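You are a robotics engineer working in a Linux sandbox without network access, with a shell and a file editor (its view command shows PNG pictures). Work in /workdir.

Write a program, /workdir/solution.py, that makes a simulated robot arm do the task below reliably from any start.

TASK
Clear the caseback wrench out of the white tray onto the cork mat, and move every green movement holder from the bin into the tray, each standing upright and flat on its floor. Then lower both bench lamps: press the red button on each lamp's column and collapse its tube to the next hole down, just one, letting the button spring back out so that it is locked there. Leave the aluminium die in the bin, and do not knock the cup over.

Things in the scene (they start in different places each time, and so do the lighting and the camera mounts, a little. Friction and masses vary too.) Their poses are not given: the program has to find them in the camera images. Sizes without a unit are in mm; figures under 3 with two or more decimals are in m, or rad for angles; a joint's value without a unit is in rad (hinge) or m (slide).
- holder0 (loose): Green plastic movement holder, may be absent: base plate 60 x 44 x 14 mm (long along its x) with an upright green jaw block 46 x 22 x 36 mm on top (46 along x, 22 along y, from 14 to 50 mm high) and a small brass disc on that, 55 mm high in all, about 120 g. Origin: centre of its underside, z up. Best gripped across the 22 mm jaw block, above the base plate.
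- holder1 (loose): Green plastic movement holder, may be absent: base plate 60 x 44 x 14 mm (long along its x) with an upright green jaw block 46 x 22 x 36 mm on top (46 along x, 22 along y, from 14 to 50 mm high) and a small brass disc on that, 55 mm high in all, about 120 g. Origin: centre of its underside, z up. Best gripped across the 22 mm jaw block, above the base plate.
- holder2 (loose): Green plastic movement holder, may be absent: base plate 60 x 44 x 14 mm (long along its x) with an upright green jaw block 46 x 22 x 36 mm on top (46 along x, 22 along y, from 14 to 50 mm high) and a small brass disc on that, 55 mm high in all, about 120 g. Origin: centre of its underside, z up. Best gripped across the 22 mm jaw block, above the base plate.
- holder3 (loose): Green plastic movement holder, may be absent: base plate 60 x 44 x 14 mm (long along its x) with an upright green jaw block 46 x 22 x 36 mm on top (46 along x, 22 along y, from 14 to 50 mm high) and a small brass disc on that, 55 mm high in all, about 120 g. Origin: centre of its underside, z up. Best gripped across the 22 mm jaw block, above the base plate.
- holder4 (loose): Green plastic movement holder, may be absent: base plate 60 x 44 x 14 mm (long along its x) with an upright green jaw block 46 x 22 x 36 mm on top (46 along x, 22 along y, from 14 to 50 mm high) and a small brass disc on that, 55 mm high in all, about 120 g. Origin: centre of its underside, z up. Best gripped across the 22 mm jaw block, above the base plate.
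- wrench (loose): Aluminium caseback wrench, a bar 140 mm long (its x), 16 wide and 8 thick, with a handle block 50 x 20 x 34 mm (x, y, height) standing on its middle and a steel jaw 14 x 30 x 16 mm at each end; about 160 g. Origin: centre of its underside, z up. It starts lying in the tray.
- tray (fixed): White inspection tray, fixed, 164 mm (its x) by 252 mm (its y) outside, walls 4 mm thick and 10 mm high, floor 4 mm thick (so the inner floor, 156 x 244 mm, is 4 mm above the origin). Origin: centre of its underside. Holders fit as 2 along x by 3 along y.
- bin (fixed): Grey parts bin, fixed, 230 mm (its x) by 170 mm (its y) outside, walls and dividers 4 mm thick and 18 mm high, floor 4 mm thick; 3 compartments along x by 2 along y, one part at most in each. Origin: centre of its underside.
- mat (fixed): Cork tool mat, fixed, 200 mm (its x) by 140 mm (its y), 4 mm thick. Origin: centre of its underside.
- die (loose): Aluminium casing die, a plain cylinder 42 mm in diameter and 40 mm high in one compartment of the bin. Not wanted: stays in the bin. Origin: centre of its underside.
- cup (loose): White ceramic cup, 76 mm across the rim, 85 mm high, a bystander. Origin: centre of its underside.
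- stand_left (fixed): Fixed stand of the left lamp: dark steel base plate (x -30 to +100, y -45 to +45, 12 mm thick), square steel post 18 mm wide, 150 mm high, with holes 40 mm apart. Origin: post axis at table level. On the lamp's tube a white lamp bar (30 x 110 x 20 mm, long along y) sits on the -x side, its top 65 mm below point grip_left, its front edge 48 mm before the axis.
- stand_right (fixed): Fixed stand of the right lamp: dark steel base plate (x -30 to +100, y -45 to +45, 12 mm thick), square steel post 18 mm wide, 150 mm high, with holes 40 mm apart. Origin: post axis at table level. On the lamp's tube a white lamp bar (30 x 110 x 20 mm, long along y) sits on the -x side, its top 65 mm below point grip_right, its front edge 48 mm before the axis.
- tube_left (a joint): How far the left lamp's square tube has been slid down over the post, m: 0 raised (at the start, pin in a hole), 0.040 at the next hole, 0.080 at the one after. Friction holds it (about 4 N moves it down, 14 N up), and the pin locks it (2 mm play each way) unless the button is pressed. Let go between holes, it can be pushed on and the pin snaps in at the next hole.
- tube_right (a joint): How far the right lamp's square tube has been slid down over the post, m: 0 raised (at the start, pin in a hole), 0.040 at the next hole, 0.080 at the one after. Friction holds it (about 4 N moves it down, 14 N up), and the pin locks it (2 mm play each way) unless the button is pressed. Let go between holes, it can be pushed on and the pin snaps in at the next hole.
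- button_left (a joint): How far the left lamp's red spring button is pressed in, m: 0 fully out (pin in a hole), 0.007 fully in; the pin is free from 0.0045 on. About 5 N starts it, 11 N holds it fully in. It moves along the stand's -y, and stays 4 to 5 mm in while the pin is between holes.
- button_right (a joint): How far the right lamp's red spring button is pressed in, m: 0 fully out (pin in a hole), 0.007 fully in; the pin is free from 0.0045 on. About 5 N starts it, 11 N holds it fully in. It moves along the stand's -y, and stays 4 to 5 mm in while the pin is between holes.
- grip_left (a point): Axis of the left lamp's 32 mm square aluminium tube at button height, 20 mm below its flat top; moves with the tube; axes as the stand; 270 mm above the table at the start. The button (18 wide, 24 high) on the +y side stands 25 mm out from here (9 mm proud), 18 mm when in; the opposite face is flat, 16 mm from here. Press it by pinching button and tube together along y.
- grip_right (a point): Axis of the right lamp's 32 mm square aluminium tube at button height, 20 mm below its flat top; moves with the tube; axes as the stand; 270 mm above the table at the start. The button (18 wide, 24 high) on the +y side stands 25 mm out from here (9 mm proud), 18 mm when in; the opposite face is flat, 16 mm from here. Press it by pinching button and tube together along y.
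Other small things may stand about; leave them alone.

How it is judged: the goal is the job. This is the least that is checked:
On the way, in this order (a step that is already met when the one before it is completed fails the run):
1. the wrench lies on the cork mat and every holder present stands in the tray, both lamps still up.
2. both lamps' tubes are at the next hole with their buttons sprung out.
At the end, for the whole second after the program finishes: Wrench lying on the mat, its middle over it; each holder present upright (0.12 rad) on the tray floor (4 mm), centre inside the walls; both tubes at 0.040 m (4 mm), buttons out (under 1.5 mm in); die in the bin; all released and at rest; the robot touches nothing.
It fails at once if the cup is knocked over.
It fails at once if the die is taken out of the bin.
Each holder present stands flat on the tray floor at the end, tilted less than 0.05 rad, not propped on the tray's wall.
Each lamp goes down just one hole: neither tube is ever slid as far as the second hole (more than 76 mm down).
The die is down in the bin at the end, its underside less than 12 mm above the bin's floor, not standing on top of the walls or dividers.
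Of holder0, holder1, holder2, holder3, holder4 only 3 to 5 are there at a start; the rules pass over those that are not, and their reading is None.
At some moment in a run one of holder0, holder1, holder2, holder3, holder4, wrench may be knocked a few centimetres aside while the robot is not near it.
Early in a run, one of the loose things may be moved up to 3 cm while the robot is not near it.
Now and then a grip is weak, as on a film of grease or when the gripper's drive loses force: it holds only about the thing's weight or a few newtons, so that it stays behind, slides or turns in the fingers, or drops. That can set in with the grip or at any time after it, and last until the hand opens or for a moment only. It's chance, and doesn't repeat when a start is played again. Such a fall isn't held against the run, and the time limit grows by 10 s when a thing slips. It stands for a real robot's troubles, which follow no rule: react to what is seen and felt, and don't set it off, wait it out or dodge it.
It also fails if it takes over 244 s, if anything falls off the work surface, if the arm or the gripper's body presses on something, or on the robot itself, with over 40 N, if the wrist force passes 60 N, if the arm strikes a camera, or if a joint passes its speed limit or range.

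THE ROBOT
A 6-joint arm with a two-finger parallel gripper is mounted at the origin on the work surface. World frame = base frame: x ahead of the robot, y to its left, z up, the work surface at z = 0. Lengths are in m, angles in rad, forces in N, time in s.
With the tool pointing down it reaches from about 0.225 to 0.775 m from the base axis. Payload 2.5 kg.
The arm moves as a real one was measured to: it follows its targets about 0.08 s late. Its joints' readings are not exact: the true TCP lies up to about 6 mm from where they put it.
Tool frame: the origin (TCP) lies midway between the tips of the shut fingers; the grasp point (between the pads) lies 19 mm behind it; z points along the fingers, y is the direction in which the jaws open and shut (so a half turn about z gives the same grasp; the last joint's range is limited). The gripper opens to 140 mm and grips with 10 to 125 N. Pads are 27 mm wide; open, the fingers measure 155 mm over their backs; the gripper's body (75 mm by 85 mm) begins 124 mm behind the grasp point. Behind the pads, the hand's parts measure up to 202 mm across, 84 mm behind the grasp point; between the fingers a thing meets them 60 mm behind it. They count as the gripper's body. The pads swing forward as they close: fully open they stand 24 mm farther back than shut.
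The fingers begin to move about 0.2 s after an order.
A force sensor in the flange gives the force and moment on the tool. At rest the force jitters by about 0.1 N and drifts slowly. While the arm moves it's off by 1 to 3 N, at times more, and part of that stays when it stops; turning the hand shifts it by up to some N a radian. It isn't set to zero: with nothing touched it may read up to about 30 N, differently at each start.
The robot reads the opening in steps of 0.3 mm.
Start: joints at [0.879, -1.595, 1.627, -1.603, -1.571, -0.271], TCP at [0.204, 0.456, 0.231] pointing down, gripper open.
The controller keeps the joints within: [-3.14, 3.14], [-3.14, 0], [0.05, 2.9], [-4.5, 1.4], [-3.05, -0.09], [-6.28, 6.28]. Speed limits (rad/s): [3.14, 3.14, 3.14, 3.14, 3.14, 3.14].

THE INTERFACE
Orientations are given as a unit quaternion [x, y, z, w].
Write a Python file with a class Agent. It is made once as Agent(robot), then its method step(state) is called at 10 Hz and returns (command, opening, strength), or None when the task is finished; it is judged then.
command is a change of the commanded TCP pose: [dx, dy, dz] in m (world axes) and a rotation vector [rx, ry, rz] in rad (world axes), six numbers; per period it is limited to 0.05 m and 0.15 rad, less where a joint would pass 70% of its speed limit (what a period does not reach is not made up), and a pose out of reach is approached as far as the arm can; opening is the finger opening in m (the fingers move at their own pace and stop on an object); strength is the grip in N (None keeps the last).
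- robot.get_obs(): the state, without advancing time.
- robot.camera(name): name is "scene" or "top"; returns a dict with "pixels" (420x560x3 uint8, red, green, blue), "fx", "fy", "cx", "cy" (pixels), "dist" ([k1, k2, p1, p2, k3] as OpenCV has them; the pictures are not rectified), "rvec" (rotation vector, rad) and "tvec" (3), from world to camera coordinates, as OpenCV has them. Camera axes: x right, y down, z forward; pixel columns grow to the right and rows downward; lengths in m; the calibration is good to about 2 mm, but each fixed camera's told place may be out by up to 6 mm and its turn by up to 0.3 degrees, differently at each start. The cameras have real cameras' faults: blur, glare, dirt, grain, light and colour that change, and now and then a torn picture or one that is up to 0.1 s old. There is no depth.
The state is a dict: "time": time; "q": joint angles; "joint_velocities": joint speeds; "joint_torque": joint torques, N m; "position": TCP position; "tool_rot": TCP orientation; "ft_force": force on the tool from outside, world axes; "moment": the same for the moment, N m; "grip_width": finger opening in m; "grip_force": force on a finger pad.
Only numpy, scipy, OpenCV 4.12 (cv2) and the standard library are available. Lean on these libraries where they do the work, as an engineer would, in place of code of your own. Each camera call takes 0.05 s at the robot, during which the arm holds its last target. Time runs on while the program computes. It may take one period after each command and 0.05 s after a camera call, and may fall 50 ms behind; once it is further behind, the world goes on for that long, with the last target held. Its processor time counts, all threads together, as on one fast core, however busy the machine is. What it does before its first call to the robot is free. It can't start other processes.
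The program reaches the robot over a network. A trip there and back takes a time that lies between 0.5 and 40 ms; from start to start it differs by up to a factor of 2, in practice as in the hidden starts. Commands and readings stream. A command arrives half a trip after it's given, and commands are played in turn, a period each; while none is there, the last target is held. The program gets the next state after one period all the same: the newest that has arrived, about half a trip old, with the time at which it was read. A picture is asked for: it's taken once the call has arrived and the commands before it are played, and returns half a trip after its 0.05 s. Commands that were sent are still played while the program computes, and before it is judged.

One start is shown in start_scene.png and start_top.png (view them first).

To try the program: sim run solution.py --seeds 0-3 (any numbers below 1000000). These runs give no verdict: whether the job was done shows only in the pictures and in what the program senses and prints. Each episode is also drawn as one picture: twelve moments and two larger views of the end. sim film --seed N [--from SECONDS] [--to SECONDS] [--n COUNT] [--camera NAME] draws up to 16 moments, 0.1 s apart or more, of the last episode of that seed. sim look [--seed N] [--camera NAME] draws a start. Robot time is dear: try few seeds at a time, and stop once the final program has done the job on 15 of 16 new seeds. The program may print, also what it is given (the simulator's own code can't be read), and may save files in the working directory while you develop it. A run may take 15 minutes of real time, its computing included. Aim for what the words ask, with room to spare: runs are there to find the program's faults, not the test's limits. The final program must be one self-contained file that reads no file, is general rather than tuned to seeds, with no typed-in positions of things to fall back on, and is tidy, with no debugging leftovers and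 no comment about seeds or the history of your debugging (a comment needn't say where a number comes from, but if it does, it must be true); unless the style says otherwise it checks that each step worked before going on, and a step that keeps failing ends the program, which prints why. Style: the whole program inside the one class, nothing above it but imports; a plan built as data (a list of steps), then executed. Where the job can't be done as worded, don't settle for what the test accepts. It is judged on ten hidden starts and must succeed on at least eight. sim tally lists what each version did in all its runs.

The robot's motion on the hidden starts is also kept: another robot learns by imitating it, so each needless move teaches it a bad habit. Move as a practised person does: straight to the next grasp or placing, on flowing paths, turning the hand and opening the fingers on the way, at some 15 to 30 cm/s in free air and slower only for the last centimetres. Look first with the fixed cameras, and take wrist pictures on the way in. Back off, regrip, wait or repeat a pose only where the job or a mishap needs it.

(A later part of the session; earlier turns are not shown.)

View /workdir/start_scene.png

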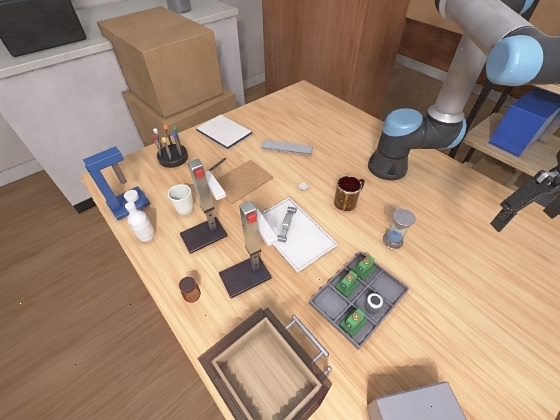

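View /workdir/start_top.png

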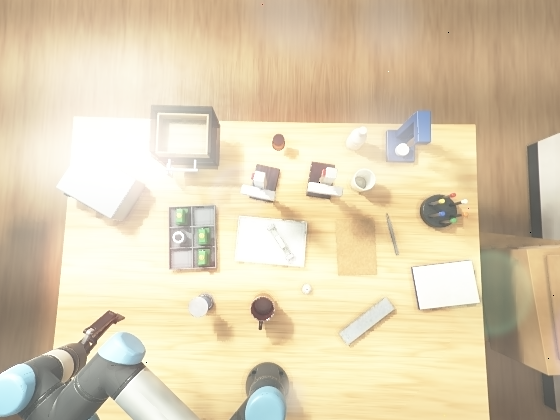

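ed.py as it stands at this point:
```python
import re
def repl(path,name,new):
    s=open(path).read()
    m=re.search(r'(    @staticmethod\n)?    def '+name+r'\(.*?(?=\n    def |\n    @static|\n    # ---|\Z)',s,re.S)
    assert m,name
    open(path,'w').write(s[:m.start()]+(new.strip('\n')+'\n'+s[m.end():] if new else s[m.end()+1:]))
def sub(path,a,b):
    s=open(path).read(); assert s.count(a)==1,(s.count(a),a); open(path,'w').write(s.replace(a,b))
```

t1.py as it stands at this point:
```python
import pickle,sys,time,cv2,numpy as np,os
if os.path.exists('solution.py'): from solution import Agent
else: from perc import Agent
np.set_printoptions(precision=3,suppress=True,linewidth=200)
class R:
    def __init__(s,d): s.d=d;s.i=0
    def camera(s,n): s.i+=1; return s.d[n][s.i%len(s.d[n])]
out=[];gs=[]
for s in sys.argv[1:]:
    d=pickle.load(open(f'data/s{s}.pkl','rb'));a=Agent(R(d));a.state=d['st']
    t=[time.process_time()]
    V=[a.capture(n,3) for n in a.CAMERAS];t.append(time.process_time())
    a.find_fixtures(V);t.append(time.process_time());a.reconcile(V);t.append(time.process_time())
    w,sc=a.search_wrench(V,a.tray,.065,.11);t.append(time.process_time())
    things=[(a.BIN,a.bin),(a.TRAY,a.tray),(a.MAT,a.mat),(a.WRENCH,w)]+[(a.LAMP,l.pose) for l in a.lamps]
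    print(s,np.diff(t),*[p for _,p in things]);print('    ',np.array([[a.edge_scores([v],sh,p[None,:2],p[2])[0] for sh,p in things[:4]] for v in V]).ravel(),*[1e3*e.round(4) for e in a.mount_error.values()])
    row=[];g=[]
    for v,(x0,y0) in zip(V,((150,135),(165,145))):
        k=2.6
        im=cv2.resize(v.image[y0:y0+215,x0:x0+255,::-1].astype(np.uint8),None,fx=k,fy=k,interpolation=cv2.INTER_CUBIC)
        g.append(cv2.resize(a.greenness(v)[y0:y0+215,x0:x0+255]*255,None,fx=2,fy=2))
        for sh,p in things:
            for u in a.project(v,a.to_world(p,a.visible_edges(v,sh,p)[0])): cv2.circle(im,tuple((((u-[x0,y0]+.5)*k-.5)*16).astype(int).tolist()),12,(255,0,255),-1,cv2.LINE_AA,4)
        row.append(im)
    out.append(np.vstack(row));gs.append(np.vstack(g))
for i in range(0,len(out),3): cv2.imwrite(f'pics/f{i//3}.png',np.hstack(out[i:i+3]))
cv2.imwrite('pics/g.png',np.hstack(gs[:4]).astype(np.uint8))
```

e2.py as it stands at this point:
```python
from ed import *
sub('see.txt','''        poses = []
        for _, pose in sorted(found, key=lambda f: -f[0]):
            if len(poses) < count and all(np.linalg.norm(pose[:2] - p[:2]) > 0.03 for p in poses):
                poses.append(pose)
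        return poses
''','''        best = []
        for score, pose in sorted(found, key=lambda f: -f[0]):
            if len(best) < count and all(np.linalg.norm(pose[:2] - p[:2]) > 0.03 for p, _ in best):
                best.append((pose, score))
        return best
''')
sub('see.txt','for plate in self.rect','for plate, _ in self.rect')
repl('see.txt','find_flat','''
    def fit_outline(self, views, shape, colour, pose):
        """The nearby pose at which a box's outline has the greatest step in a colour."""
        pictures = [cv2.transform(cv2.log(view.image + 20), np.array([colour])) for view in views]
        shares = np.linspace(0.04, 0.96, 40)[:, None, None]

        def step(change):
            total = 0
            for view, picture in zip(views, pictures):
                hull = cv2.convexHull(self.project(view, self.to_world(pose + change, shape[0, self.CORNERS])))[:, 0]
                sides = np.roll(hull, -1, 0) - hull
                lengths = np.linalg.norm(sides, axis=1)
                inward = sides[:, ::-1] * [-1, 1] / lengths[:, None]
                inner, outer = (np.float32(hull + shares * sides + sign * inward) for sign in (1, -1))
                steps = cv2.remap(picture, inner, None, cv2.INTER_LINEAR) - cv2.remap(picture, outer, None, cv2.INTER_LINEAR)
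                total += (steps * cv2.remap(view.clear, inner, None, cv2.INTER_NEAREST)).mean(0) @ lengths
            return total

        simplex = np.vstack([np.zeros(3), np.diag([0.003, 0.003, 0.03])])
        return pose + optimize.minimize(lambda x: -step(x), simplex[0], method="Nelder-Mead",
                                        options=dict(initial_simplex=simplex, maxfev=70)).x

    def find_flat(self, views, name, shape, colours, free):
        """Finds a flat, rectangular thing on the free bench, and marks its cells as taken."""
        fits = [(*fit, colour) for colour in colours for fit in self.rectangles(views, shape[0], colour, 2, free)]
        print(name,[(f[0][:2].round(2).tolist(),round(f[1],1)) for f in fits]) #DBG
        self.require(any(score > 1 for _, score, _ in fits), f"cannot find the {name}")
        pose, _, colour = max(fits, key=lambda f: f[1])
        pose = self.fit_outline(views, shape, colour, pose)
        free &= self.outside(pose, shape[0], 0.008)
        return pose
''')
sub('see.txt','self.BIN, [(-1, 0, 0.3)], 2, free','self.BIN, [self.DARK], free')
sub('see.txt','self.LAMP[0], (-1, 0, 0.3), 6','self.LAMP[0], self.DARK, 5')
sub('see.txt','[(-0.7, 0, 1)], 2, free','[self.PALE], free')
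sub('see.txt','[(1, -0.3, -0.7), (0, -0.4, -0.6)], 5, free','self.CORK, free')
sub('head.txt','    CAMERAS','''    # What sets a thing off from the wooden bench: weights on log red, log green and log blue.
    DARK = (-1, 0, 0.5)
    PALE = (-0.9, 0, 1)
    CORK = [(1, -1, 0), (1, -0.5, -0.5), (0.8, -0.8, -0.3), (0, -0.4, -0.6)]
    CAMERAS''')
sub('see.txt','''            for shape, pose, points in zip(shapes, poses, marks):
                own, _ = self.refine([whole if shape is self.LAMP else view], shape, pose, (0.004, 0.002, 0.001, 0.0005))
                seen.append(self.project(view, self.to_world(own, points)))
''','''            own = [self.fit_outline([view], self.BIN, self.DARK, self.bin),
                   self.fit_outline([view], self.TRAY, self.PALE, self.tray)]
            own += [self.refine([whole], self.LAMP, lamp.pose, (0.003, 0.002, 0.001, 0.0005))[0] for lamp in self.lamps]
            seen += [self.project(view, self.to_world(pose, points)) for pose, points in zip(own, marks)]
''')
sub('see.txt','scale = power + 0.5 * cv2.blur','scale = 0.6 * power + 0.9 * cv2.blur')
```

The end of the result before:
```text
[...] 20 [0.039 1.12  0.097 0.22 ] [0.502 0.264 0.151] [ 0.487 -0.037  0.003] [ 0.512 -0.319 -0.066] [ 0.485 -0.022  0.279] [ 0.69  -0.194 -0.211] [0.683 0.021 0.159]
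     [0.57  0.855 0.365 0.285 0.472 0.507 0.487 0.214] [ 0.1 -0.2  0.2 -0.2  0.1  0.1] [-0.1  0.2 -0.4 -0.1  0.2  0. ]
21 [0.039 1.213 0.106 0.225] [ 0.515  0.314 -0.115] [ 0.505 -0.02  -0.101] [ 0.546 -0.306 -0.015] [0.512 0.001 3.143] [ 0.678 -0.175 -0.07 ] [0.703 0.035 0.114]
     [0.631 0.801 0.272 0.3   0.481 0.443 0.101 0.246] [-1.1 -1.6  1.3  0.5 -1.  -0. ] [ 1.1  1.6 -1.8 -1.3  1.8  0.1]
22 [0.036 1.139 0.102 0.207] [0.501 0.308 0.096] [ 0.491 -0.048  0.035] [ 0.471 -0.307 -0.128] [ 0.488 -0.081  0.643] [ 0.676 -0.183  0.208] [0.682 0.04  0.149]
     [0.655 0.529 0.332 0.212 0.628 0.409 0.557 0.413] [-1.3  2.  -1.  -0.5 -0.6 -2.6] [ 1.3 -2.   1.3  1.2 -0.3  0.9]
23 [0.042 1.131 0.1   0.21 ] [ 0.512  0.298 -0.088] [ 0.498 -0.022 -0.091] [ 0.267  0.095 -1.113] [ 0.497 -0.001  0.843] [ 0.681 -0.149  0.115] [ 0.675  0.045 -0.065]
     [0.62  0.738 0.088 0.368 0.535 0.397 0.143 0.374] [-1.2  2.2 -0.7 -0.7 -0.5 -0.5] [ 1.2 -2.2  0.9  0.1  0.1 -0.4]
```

```bash
cd /workdir; cat > t2.py <<'E'
exec(open('t1.py').read().split('out=[]')[0])
rows=[]
for s in sys.argv[1:]:
    d=pickle.load(open(f'data/s{s}.pkl','rb'));a=Agent(R(d));a.state=d['st']
    V=[a.capture(n,3) for n in a.CAMERAS];row=[]
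    for v in V:
        I=a.plan_view(v,v.image,.004);L=np.log(I+20)
        f=L@[1,-1,0];f=(f-np.median(f))*1200+128
        e=a.plan_view(v,cv2.blur(a.edge_field(v),(7,7)),.004);e=np.hypot(e[...,0],e[...,1])*600
        row+=[x[::-1,::-1][50:170,120:310] for x in (I[...,::-1],np.dstack([f]*3),np.dstack([e]*3))]
    rows.append(np.hstack(row))
cv2.imwrite('pics/g.png',cv2.resize(np.vstack(rows).clip(0,255).astype(np.uint8),None,fx=1.75,fy=1.75))
E
python3 t2.py 9 12 21 23 1 2 0
```

View /workdir/pics/g.png

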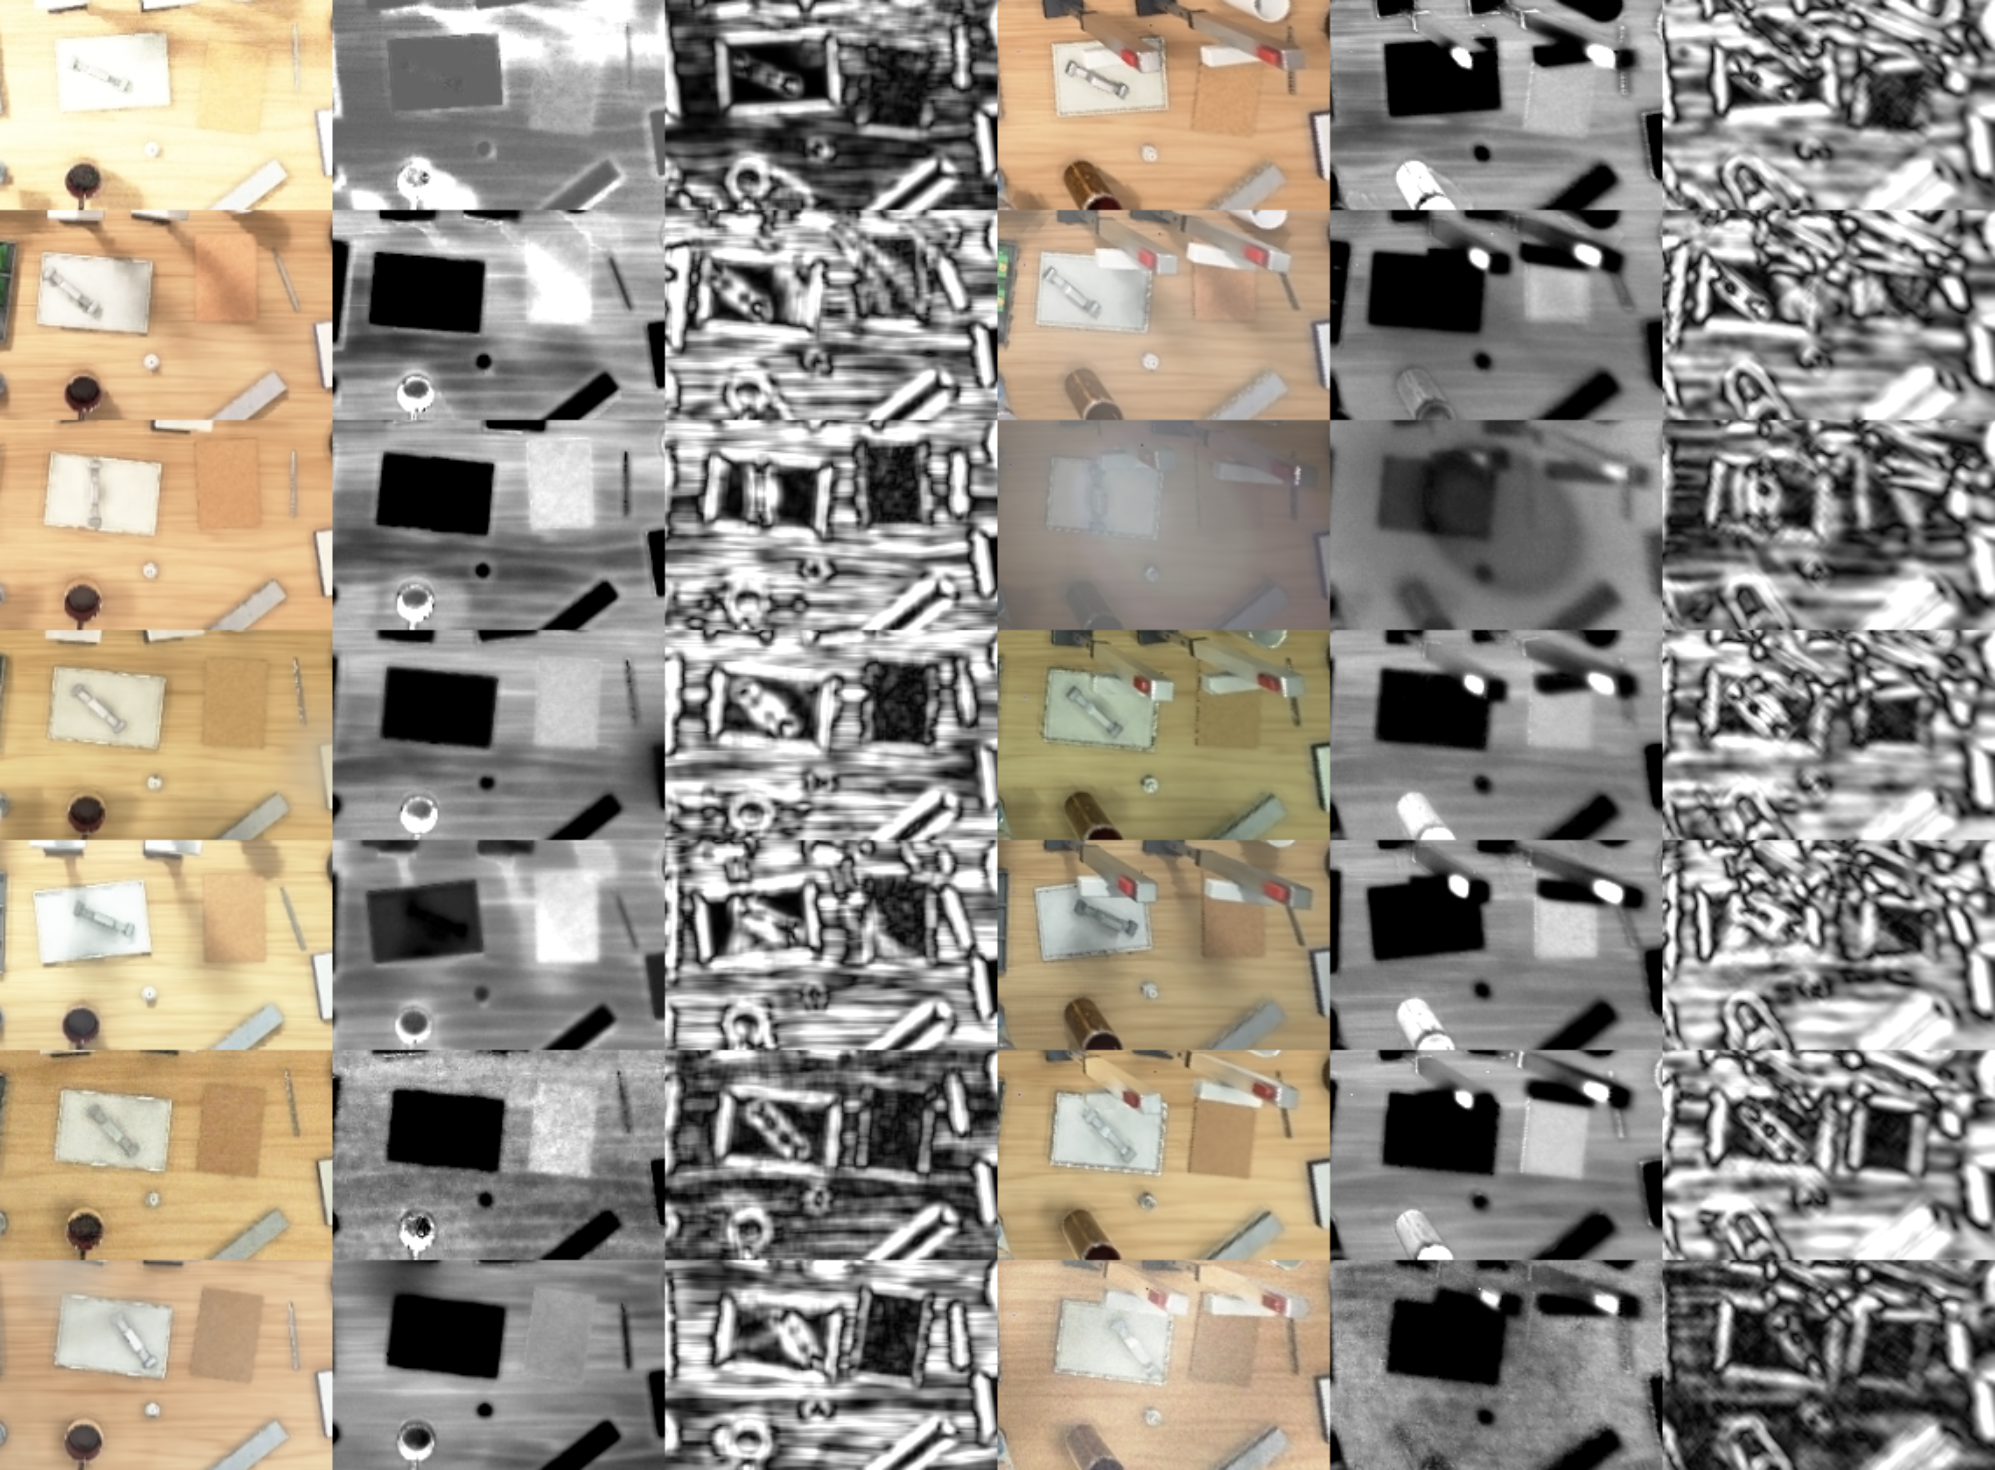

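```bash
cd /workdir; cat > e3.py <<'E'
from ed import *
repl('see.txt','fit_outline','')
repl('see.txt','find_flat','''
    def find_box(self, views, name, shape, colour, free):
        """Finds the bin or the tray on the free bench, and marks its cells as taken."""
        found = self.rectangles(views, shape[0], colour, 1, free)
        self.require(found and found[0][1] > 3, f"cannot find the {name}")
        pose, _ = self.refine(views, shape, found[0][0], (0.003, 0.003, 0.002, 0.001))
        free &= self.outside(pose, shape[0], 0.008)
        return pose

    def find_mat(self, views, free):
        """Cork is redder and darker than the bench, and has no grain."""
        cork = 0
        for view in views:
            red, green, blue = cv2.split(cv2.blur(np.log(self.plan_view(view, view.image, self.FLOOR) + 20), (3, 3)))
            field = self.plan_view(view, cv2.blur(self.edge_field(view), (7, 7)), self.FLOOR)
            usable = free & (self.plan_view(view, view.clear, self.FLOOR) > 0)
            brown = red - blue > 0.7 * np.median((red - blue)[usable])
            for cue in (red - green, -green - blue, -np.hypot(field[..., 0], field[..., 1])):
                low, middle, high = np.percentile(cue[usable], (25, 50, 75))
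                cork += usable * (brown * np.clip((cue - middle) / (high - low + 1e-3), -0.3, 1.5) - 0.3)
        grid = self.lattice(np.arange(-36, 37) * self.CELL, np.arange(-36, 37) * self.CELL, [0])[:, :, 0]
        found = []
        for yaw in np.arange(-np.pi / 2, np.pi / 2, 0.08):
            beyond = (np.abs(grid @ self.spin(yaw))[..., :2] - self.MAT[0, [1, 3]]).max(-1)
            inside, ring = beyond < 0, (beyond > 0) & (beyond < 0.024)
            scores = cv2.filter2D(np.float32(cork), -1, inside / inside.sum() - 0.8 * ring / ring.sum()) * free
            row, column = np.unravel_index(scores.argmax(), scores.shape)
            found.append((scores[row, column], np.r_[self.bench[row, column, :2], yaw]))
            self.dbg=max(getattr(self,'dbg',0),scores[np.hypot(self.bench[...,0]-.5,self.bench[...,1]+.31)>.12].max()) #DBG
        score, pose = max(found, key=lambda f: f[0])
        print('mat',pose,score,self.dbg) #DBG
        self.require(score > 0.5, "cannot find the mat")
        return pose
''')
sub('see.txt','self.find_flat(views, "bin", self.BIN, [self.DARK], free','self.find_box(views, "bin", self.BIN, self.DARK, free')
sub('see.txt','self.find_flat(views, "tray", self.TRAY, [self.PALE], free','self.find_box(views, "tray", self.TRAY, self.PALE, free')
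sub('see.txt','self.find_flat(views, "mat", self.MAT, self.CORK, free','self.find_mat(views, free')
sub('head.txt','    CORK = [(1, -1, 0), (1, -0.5, -0.5), (0.8, -0.8, -0.3), (0, -0.4, -0.6)]\n','')
sub('see.txt','''            own = [self.fit_outline([view], self.BIN, self.DARK, self.bin),
                   self.fit_outline([view], self.TRAY, self.PALE, self.tray)]
            own += [self.refine([whole], self.LAMP, lamp.pose, (0.003, 0.002, 0.001, 0.0005))[0] for lamp in self.lamps]
            seen += [self.project(view, self.to_world(pose, points)) for pose, points in zip(own, marks)]
''','''            for shape, pose, points in zip(shapes, poses, marks):
                own, _ = self.refine([whole if shape is self.LAMP else view], shape, pose)
                seen.append(self.project(view, self.to_world(own, points)))
''')
sub('see.txt','step / lever * np.arange(-1, 2))','step / lever * np.arange(-2, 3))')
open('see.txt','a').write('''
    def holder_evidence(self, views):
        """Per view and pixel: +1 on green, -1 elsewhere, 0 where nothing can be told."""
        return [(2 * self.greenness(view) - 1) * view.clear for view in views]

    def standing_holder(self, patches, place):
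        """The best fit of an upright holder near a place."""
        centre = np.array([*place[:2], self.FLOOR + self.HOLDER_MIDDLE])
        fits = [self.fit_holder(patches, centre, self.spin(yaw), budget=16) for yaw in np.arange(3) * np.pi / 3]
        best = max(fits, key=lambda h: h.score)
        return self.fit_holder(patches, best.centre, best.turn, budget=45)

    def find_holders(self, views):
        """Fits a holder to the greenest place, blanks it out, and so on until no green is left."""
        greens = self.holder_evidence(views)
        untried = np.linalg.norm(self.bench, axis=-1) < self.REACH[1]
        holders = []
        for _ in range(8):
            plan = sum(self.plan_view(view, green, 0.022) for view, green in zip(views, greens))
            plan = cv2.blur(plan, (11, 11)) * untried
            if plan.max() < 0.25:
                break
            place = self.bench[np.unravel_index(plan.argmax(), plan.shape)] + [0, 0, 0.022]
            holder = self.standing_holder(self.holder_patches(views, greens, place), place)
            untried &= np.linalg.norm((self.bench - place)[..., :2], axis=-1) > 0.025
            holder.peak=plan.max()
            holders.append(holder)
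            for view, green in zip(views, greens):
                self.paint(green, self.project(view, self.holder_boxes(holder.position, holder.turn)), 0)
        return holders
''')
sub('t1.py',"    things=","    H=a.find_holders(V);t.append(time.process_time())\n    for h in H: print('hold',a.to_local(a.bin,h.position),np.array([(np.arctan2(h.turn[1,0],h.turn[0,0])-a.bin[2]+1.57)%np.pi-1.57,h.turn[2,2],h.quality,h.seen]))\n    things=")
sub('t1.py',"        row.append(im)","""        for h in H:
            for b in a.project(v,a.holder_boxes(h.position,h.turn)): cv2.polylines(im,[cv2.convexHull((((b-[x0,y0]+.5)*k-.5)*16).astype(np.int32))],True,(0,0,255),1,cv2.LINE_AA,4)
        row.append(im)""")
E
python3 e3.py; python3 t1.py 21 11 $(seq 0 10) $(seq 12 20) 22 23 > o.txt; grep ^mat o.txt; grep -v ^mat o.txt | cut -c1-110
```

View /workdir/pics/f0.png

```text
mat [ 0.536 -0.308  0.029] 1.8353089 1.0641392
mat [ 0.524 -0.312  0.029] 1.9790869 1.2941327
mat [ 0.504 -0.304 -0.131] 1.5220366 1.1471807
mat [ 0.468 -0.296 -1.571] 3.4653652 1.9264897
mat [ 0.492 -0.304 -0.131] 3.9688687 1.693028
mat [ 0.512 -0.324  0.029] 4.5868425 1.3937201
mat [ 0.52  -0.308  0.029] 3.3003201 1.2131063
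mat [ 0.468 -0.296 -0.051] 3.580406 1.7485497
mat [ 0.508 -0.328  0.029] 2.4017491 1.5562099
mat [ 0.52  -0.316 -0.051] 2.6930993 1.444662
mat [ 0.48  -0.312 -0.051] 3.8841588 1.8486661
mat [ 0.232 -0.008  0.909] 2.0987394 2.0987394
mat [ 0.496 -0.3   -0.051] 2.414192 1.2121463
mat [ 0.472 -0.316 -1.571] 2.6073143 1.5656868
mat [ 0.52  -0.276  0.509] 3.2446547 1.7247059
mat [ 0.492 -0.308 -0.211] 2.796132 1.3902923
mat [ 0.496 -0.3    0.109] 3.3770485 1.2363772
mat [ 0.472 -0.312  0.029] 2.1075525 1.0914788
mat [ 0.508 -0.324 -0.051] 2.6906247 1.2778393
mat [ 0.472 -0.324 -1.571] 3.5239027 1.866122
mat [ 0.488 -0.304  0.029] 1.430785 1.1992993
mat [ 0.508 -0.32  -0.051] 3.7258134 1.3739172
mat [ 0.472 -0.308 -0.131] 3.1210554 1.6982331
mat [ 0.476 -0.308 -1.571] 3.2926364 2.1496341
hold [-0.002  0.035  0.004] [0.06  1.    0.501 2.   ]
hold [-0.002 -0.043  0.004] [0.01  1.    0.422 2.   ]
hold [0.072 0.038 0.004] [0.011 1.    0.432 1.993]
21 [0.043 1.734 0.088 0.217 0.113] [ 0.515  0.314 -0.121] [ 0.505 -0.02  -0.088] [ 0.536 -0.308  0.029] [0.512
     [0.636 0.809 0.286 0.299 0.482 0.441 0.14  0.247] [-1.2 -1.5  1.5  0.3 -1.  -0.7] [ 1.2  1.5 -2.2 -1.1  1
hold [0.001 0.039 0.004] [-0.015  1.     0.666  2.   ]
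hold [ 0.073 -0.044  0.004] [-0.023  1.     0.543  2.   ]
hold [0.074 0.047 0.004] [0.069 1.    0.436 1.977]
11 [0.056 1.658 0.088 0.232 0.116] [ 0.482  0.302 -0.108] [ 0.479 -0.031 -0.112] [ 0.524 -0.312  0.029] [ 0.48
     [0.65  0.766 0.666 0.163 0.598 0.588 0.548 0.366] [ 1.8 -0.4  0.4  0.4  1.3 -0. ] [-1.8  0.4 -0.1 -0.8 -0
hold [0.    0.051 0.004] [0.015 1.    0.725 2.   ]
hold [0.072 0.052 0.004] [-0.014  1.     0.618  1.97 ]
hold [-0.001 -0.036  0.004] [0.101 1.    0.622 2.   ]
hold [ 0.074 -0.042  0.004] [-0.075  1.     0.551  1.984]
0 [0.041 1.631 0.093 0.223 0.145] [0.52  0.303 0.061] [ 0.502 -0.045 -0.105] [ 0.504 -0.304 -0.131] [ 0.49  -0
     [0.579 0.609 0.436 0.344 0.455 0.366 0.27  0.206] [-3.5 -0.8 -1.3  0.9 -0.9 -1.2] [ 3.5  0.8 -0.  -0.8 -0
hold [-0.071  0.049  0.004] [0.068 1.    0.694 2.   ]
hold [0.004 0.041 0.004] [0.047 1.    0.679 1.955]
hold [0.08  0.04  0.004] [-0.032  1.     0.656  1.982]
hold [ 0.079 -0.037  0.004] [-0.091  1.     0.613  2.   ]
1 [0.039 1.658 0.093 0.233 0.145] [ 0.492  0.286 -0.024] [0.496 0.003 0.107] [ 0.468 -0.296 -1.571] [ 0.5   -0
     [0.751 0.796 0.203 0.317 0.631 0.542 0.217 0.428] [ 2.2 -1.4  0.3  1.2  1.1 -1.2] [-2.2  1.4  0.2  0.4 -0
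hold [-0.078 -0.036  0.004] [-0.014  1.     0.641  2.   ]
hold [-0.077  0.033  0.004] [-0.024  1.     0.625  2.   ]
hold [ 0.073 -0.043  0.004] [0.004 1.    0.64  2.   ]
hold [-0.037 -0.946  0.004] [-0.996  1.     0.217  2.   ]
hold [-0.001 -0.956  0.004] [0.463 1.    0.138 1.344]
2 [0.04  1.636 0.091 0.21  0.171] [ 0.513  0.3   -0.125] [ 0.489 -0.039 -0.099] [ 0.492 -0.304 -0.131] [ 0.488
     [0.553 0.725 0.347 0.284 0.503 0.478 0.587 0.332] [-2.   1.5 -2.1 -0.2 -1.6 -0.7] [ 2.  -1.5  2.3  1.1  0
hold [-0.075 -0.036  0.004] [0.014 1.    0.604 2.   ]
hold [-0.002 -0.032  0.004] [0.016 1.    0.597 1.919]
hold [-0.076  0.049  0.004] [-0.059  1.     0.523  2.   ]
3 [0.04  1.633 0.089 0.232 0.115] [ 0.486  0.277 -0.085] [ 0.484 -0.048  0.022] [ 0.512 -0.324  0.029] [0.477 
     [0.615 0.661 0.512 0.351 0.475 0.419 0.57  0.27 ] [ 0.2  1.4 -0.6 -0.8  0.5 -1.2] [-0.2 -1.4  0.6  0.8 -0
hold [-0.077  0.038  0.004] [-0.079  1.     0.629  2.   ]
hold [-0.076 -0.042  0.004] [0.095 1.    0.552 2.   ]
hold [-0.004 -0.041  0.004] [0.    1.    0.523 1.935]
hold [-0.004  0.044  0.004] [-0.005  1.     0.497  1.934]
4 [0.036 1.655 0.082 0.216 0.139] [ 0.508  0.279 -0.097] [ 0.503 -0.029 -0.102] [ 0.52  -0.308  0.029] [0.508 
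     [0.599 0.795 0.378 0.338 0.497 0.499 0.406 0.21 ] [ 0.4  0.1  0.8  0.8 -0.2 -4.4] [-0.4 -0.1  0.5 -0.2  1
hold [ 0.002 -0.044  0.004] [0.015 1.    0.662 2.   ]
hold [-0.073  0.031  0.004] [-0.135  1.     0.637  2.   ]
hold [0.003 0.036 0.004] [0.021 1.    0.652 1.958]
hold [0.075 0.039 0.004] [-0.024  1.     0.628  1.96 ]
hold [ 0.075 -0.038  0.004] [-0.02   1.     0.617  1.964]
5 [0.042 1.55  0.087 0.22  0.174] [ 0.484  0.282 -0.133] [ 0.505 -0.01  -0.052] [ 0.468 -0.296 -0.051] [ 0.506
     [0.572 0.839 0.312 0.341 0.55  0.631 0.246 0.282] [ 1.3  0.3  3.1 -0.3  1.1 -0.4] [-1.3 -0.3 -1.9 -1.5  0
hold [-0.004  0.041  0.004] [-0.013  1.     0.68   2.   ]
hold [ 0.07  -0.031  0.004] [0.049 1.    0.671 2.   ]
hold [-0.078  0.044  0.004] [-0.008  1.     0.616  1.966]
hold [-0.003 -0.032  0.004] [0.062 1.    0.632 1.999]
6 [0.043 1.686 0.098 0.224 0.146] [ 0.532  0.288 -0.05 ] [ 0.497 -0.04  -0.022] [ 0.508 -0.328  0.029] [ 0.498
     [0.684 0.833 0.348 0.236 0.596 0.473 0.374 0.362] [ 2.   1.1  1.3 -0.8  1.2 -0.9] [-2.  -1.1 -0.3 -0.1 -0
hold [-0.075 -0.039  0.004] [0.06  1.    0.531 2.   ]
hold [-0.076  0.045  0.004] [-0.029  1.     0.448  2.   ]
hold [-0.004 -0.045  0.004] [-0.024  1.     0.487  1.916]
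hold [0.073 0.049 0.004] [0.021 1.    0.525 2.   ]
7 [0.041 1.632 0.086 0.223 0.141] [0.493 0.3   0.094] [ 0.495 -0.007 -0.062] [ 0.52  -0.316 -0.051] [ 0.49  -0
     [0.604 0.739 0.481 0.316 0.474 0.471 0.361 0.24 ] [-0.2  1.  -0.2 -0.8 -0.3  0.8] [ 0.2 -1.   0.3  0.4  0
hold [-0.077 -0.046  0.004] [-0.015  1.     0.665  2.   ]
hold [-0.077  0.042  0.004] [-0.051  1.     0.504  2.   ]
hold [-0.002 -0.045  0.004] [-0.021  1.     0.584  1.949]
hold [0.073 0.04  0.004] [-0.028  1.     0.565  2.   ]
hold [ 0.073 -0.04   0.004] [-0.01   1.     0.498  1.983]
8 [0.036 1.629 0.093 0.213 0.174] [ 0.527  0.277 -0.02 ] [ 0.491 -0.004  0.069] [ 0.48  -0.312 -0.051] [ 0.498
     [0.559 0.802 0.282 0.371 0.42  0.503 0.428 0.196] [ 0.8  0.1 -1.8  1.4  0.6 -1. ] [-0.8 -0.1  2.9  0.3 -0
hold [-0.003  0.053  0.004] [-0.062  1.     0.708  2.   ]
hold [ 0.002 -0.032  0.004] [0.017 1.    0.581 2.   ]
hold [-0.071  0.04   0.004] [0.006 1.    0.48  1.896]
hold [ 0.074 -0.036  0.004] [-0.061  1.     0.555  1.958]
9 [0.044 1.598 0.099 0.236 0.147] [0.517 0.305 0.125] [ 0.508 -0.039  0.068] [ 0.232 -0.008  0.909] [ 0.503 -0
     [0.534 0.805 0.122 0.244 0.603 0.66  0.139 0.423] [-2.7  0.6 -1.3  0.1 -1.6 -0.7] [ 2.7 -0.6  0.8  0.2  0
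hold [-0.073 -0.044  0.004] [-0.075  1.     0.609  2.   ]
hold [0.075 0.041 0.004] [-0.059  1.     0.602  2.   ]
hold [-0.001 -0.04   0.004] [-0.05   1.     0.559  1.925]
10 [0.044 1.699 0.094 0.22  0.116] [0.506 0.268 0.107] [ 0.508 -0.046 -0.089] [ 0.496 -0.3   -0.051] [ 0.51  -
     [0.58  0.747 0.256 0.3   0.437 0.431 0.458 0.382] [ 0.3  1.2 -1.5  0.3  0.6  0.1] [-0.3 -1.2  2.4 -0.1 -0
hold [ 0.005 -0.048  0.004] [0.049 1.    0.657 2.   ]
hold [0.003 0.046 0.004] [0.072 1.    0.659 2.   ]
hold [ 0.077 -0.047  0.004] [0.07  1.    0.608 1.971]
hold [0.078 0.043 0.004] [0.033 1.    0.647 1.989]
12 [0.042 1.61  0.081 0.226 0.143] [ 0.498  0.277 -0.118] [ 0.491  0.001 -0.078] [ 0.472 -0.316 -1.571] [0.499
     [ 0.571  0.805 -0.085  0.456  0.51   0.616  0.037  0.39 ] [ 0.6  0.3  2.  -0.5  0.5 -1.3] [-0.6 -0.3 -1.4
hold [ 0.001 -0.044  0.004] [0.014 1.    0.659 2.   ]
hold [-0.075  0.033  0.004] [0.051 1.    0.587 2.   ]
hold [ 0.074 -0.045  0.004] [-0.004  1.     0.65   1.967]
13 [0.044 1.683 0.087 0.215 0.117] [ 0.486  0.311 -0.15 ] [ 0.507 -0.006 -0.055] [ 0.52  -0.276  0.509] [0.507
     [0.592 0.865 0.004 0.245 0.593 0.679 0.027 0.408] [-2.2 -0.5  0.1 -0.  -1.2  0.4] [ 2.2  0.5 -1.1 -0.6  0
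hold [ 0.    -0.033  0.004] [0.017 1.    0.725 2.   ]
hold [-0.074 -0.046  0.004] [0.046 1.    0.721 1.934]
hold [-0.074  0.037  0.004] [0.091 1.    0.721 2.   ]
hold [0.002 0.04  0.004] [0.033 1.    0.748 1.943]
hold [0.074 0.042 0.004] [-0.037  1.     0.723  1.958]
14 [0.038 1.603 0.082 0.221 0.166] [0.51  0.289 0.065] [ 0.504 -0.033  0.091] [ 0.492 -0.308 -0.211] [0.5   0.
     [0.546 0.917 0.252 0.401 0.637 0.671 0.213 0.572] [ 0.8  0.  -0.8  0.2  0.8  0. ] [-0.8 -0.   0.7 -0.1 -0
hold [-0.075 -0.038  0.004] [-0.044  1.     0.667  2.   ]
hold [ 0.075 -0.044  0.004] [-0.045  1.     0.682  2.   ]
hold [0.075 0.038 0.004] [0.002 1.    0.689 2.   ]
15 [0.042 1.666 0.082 0.225 0.112] [ 0.508  0.269 -0.046] [ 0.5   -0.008 -0.11 ] [ 0.496 -0.3    0.109] [0.505
     [0.583 0.885 0.336 0.223 0.62  0.672 0.367 0.527] [-0.3 -0.1 -1.3 -0.1  0.2  1.8] [ 0.3  0.1  0.6  0.3 -0
hold [ 0.    -0.036  0.004] [0.005 1.    0.647 2.   ]
hold [-0.074 -0.042  0.004] [0.054 1.    0.566 1.923]
hold [ 0.074 -0.049  0.004] [-0.04   1.     0.583  1.976]
16 [0.043 1.611 0.091 0.219 0.116] [0.512 0.261 0.111] [ 0.498 -0.033 -0.04 ] [ 0.472 -0.312  0.029] [ 0.5   -
     [0.565 0.831 0.233 0.337 0.556 0.6   0.159 0.333] [ 1.5  2.6  1.  -2.3  1.7  2.2] [-2.1 -5.5 -1.   1.4 -1
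hold [-0.075 -0.034  0.004] [-0.012  1.     0.694  2.   ]
hold [-0.003 -0.043  0.004] [0.009 1.    0.691 1.941]
hold [-0.004  0.041  0.004] [-0.08   1.     0.646  2.   ]
17 [0.038 1.657 0.085 0.209 0.112] [0.493 0.28  0.03 ] [ 0.506 -0.046 -0.029] [ 0.508 -0.324 -0.051] [ 0.504 -
     [0.687 0.91  0.315 0.269 0.607 0.592 0.364 0.256] [ 3.4 -1.2  1.3  1.   2.4 -0.2] [-3.4  1.2 -0.8 -1.7 -0
hold [-0.072 -0.044  0.004] [-0.002  1.     0.628  2.   ]
hold [ 0.001 -0.032  0.004] [0.018 1.    0.647 1.937]
hold [-0.074  0.046  0.004] [0.042 1.    0.567 2.   ]
hold [ 0.073 -0.047  0.004] [-0.002  1.     0.576  1.991]
18 [0.039 1.544 0.087 0.207 0.141] [0.531 0.287 0.026] [ 0.494 -0.013 -0.102] [ 0.472 -0.324 -1.571] [0.496 0.
     [ 0.519  0.841 -0.053  0.294  0.55   0.659  0.057  0.307] [ 0.4  0.3 -1.6 -0.1  0.7  1. ] [-0.4 -0.3  1. 
hold [-0.074  0.047  0.004] [-0.044  1.     0.509  2.   ]
hold [0.075 0.036 0.004] [0.055 1.    0.626 2.   ]
hold [-0.075 -0.037  0.004] [-0.049  1.     0.451  2.   ]
hold [ 0.074 -0.033  0.004] [0.027 1.    0.593 2.   ]
19 [0.042 1.543 0.09  0.206 0.137] [0.494 0.296 0.024] [ 0.493 -0.    -0.106] [ 0.488 -0.304  0.029] [ 0.487 -
     [0.632 0.727 0.169 0.31  0.444 0.518 0.233 0.269] [-1.1 -0.4  0.4  0.1 -0.8  0.4] [ 1.1  0.4 -0.7 -1.3  1
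hold [-0.078  0.032  0.004] [-0.123  1.     0.63   2.   ]
hold [-0.075 -0.042  0.004] [-0.072  1.     0.664  2.   ]
hold [-0.003 -0.043  0.004] [0.022 1.    0.665 1.931]
hold [ 0.072 -0.051  0.004] [-0.057  1.     0.633  1.973]
20 [0.039 1.631 0.079 0.217 0.14 ] [0.502 0.264 0.153] [ 0.488 -0.037  0.001] [ 0.508 -0.32  -0.051] [ 0.486 -
     [0.599 0.865 0.386 0.292 0.468 0.508 0.44  0.208] [ 0.1 -0.1 -0.  -0.1  0.3  0.4] [-0.1  0.1 -0.2 -0.4 -0
hold [-0.074 -0.04   0.004] [0.022 1.    0.566 2.   ]
hold [-0.004 -0.035  0.004] [0.054 1.    0.59  1.907]
hold [-0.004  0.037  0.004] [0.009 1.    0.397 2.   ]
hold [-0.075  0.046  0.004] [0.024 1.    0.104 1.904]
22 [0.035 1.553 0.087 0.216 0.138] [0.5   0.307 0.097] [ 0.487 -0.047  0.038] [ 0.472 -0.308 -0.131] [ 0.488 -
     [0.646 0.769 0.408 0.215 0.676 0.482 0.612 0.41 ] [-1.2  2.2 -0.8 -0.4 -0.7 -1.6] [ 1.2 -2.2  1.5  0.7  0
hold [-0.002  0.046  0.004] [0.006 1.    0.701 2.   ]
hold [-0.001 -0.032  0.004] [0.115 1.    0.696 2.   ]
hold [ 0.073 -0.045  0.004] [-0.001  1.     0.661  1.992]
hold [0.074 0.049 0.004] [-0.028  1.     0.685  1.99 ]
23 [0.04  1.567 0.107 0.205 0.14 ] [ 0.512  0.299 -0.088] [ 0.496 -0.021 -0.112] [ 0.476 -0.308 -1.571] [ 0.49
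     [ 0.614  0.658 -0.039  0.381  0.521  0.417  0.03   0.381] [-1.   2.6  0.3 -0.9 -0.8 -0.1] [ 1.  -2.6  0.4
```

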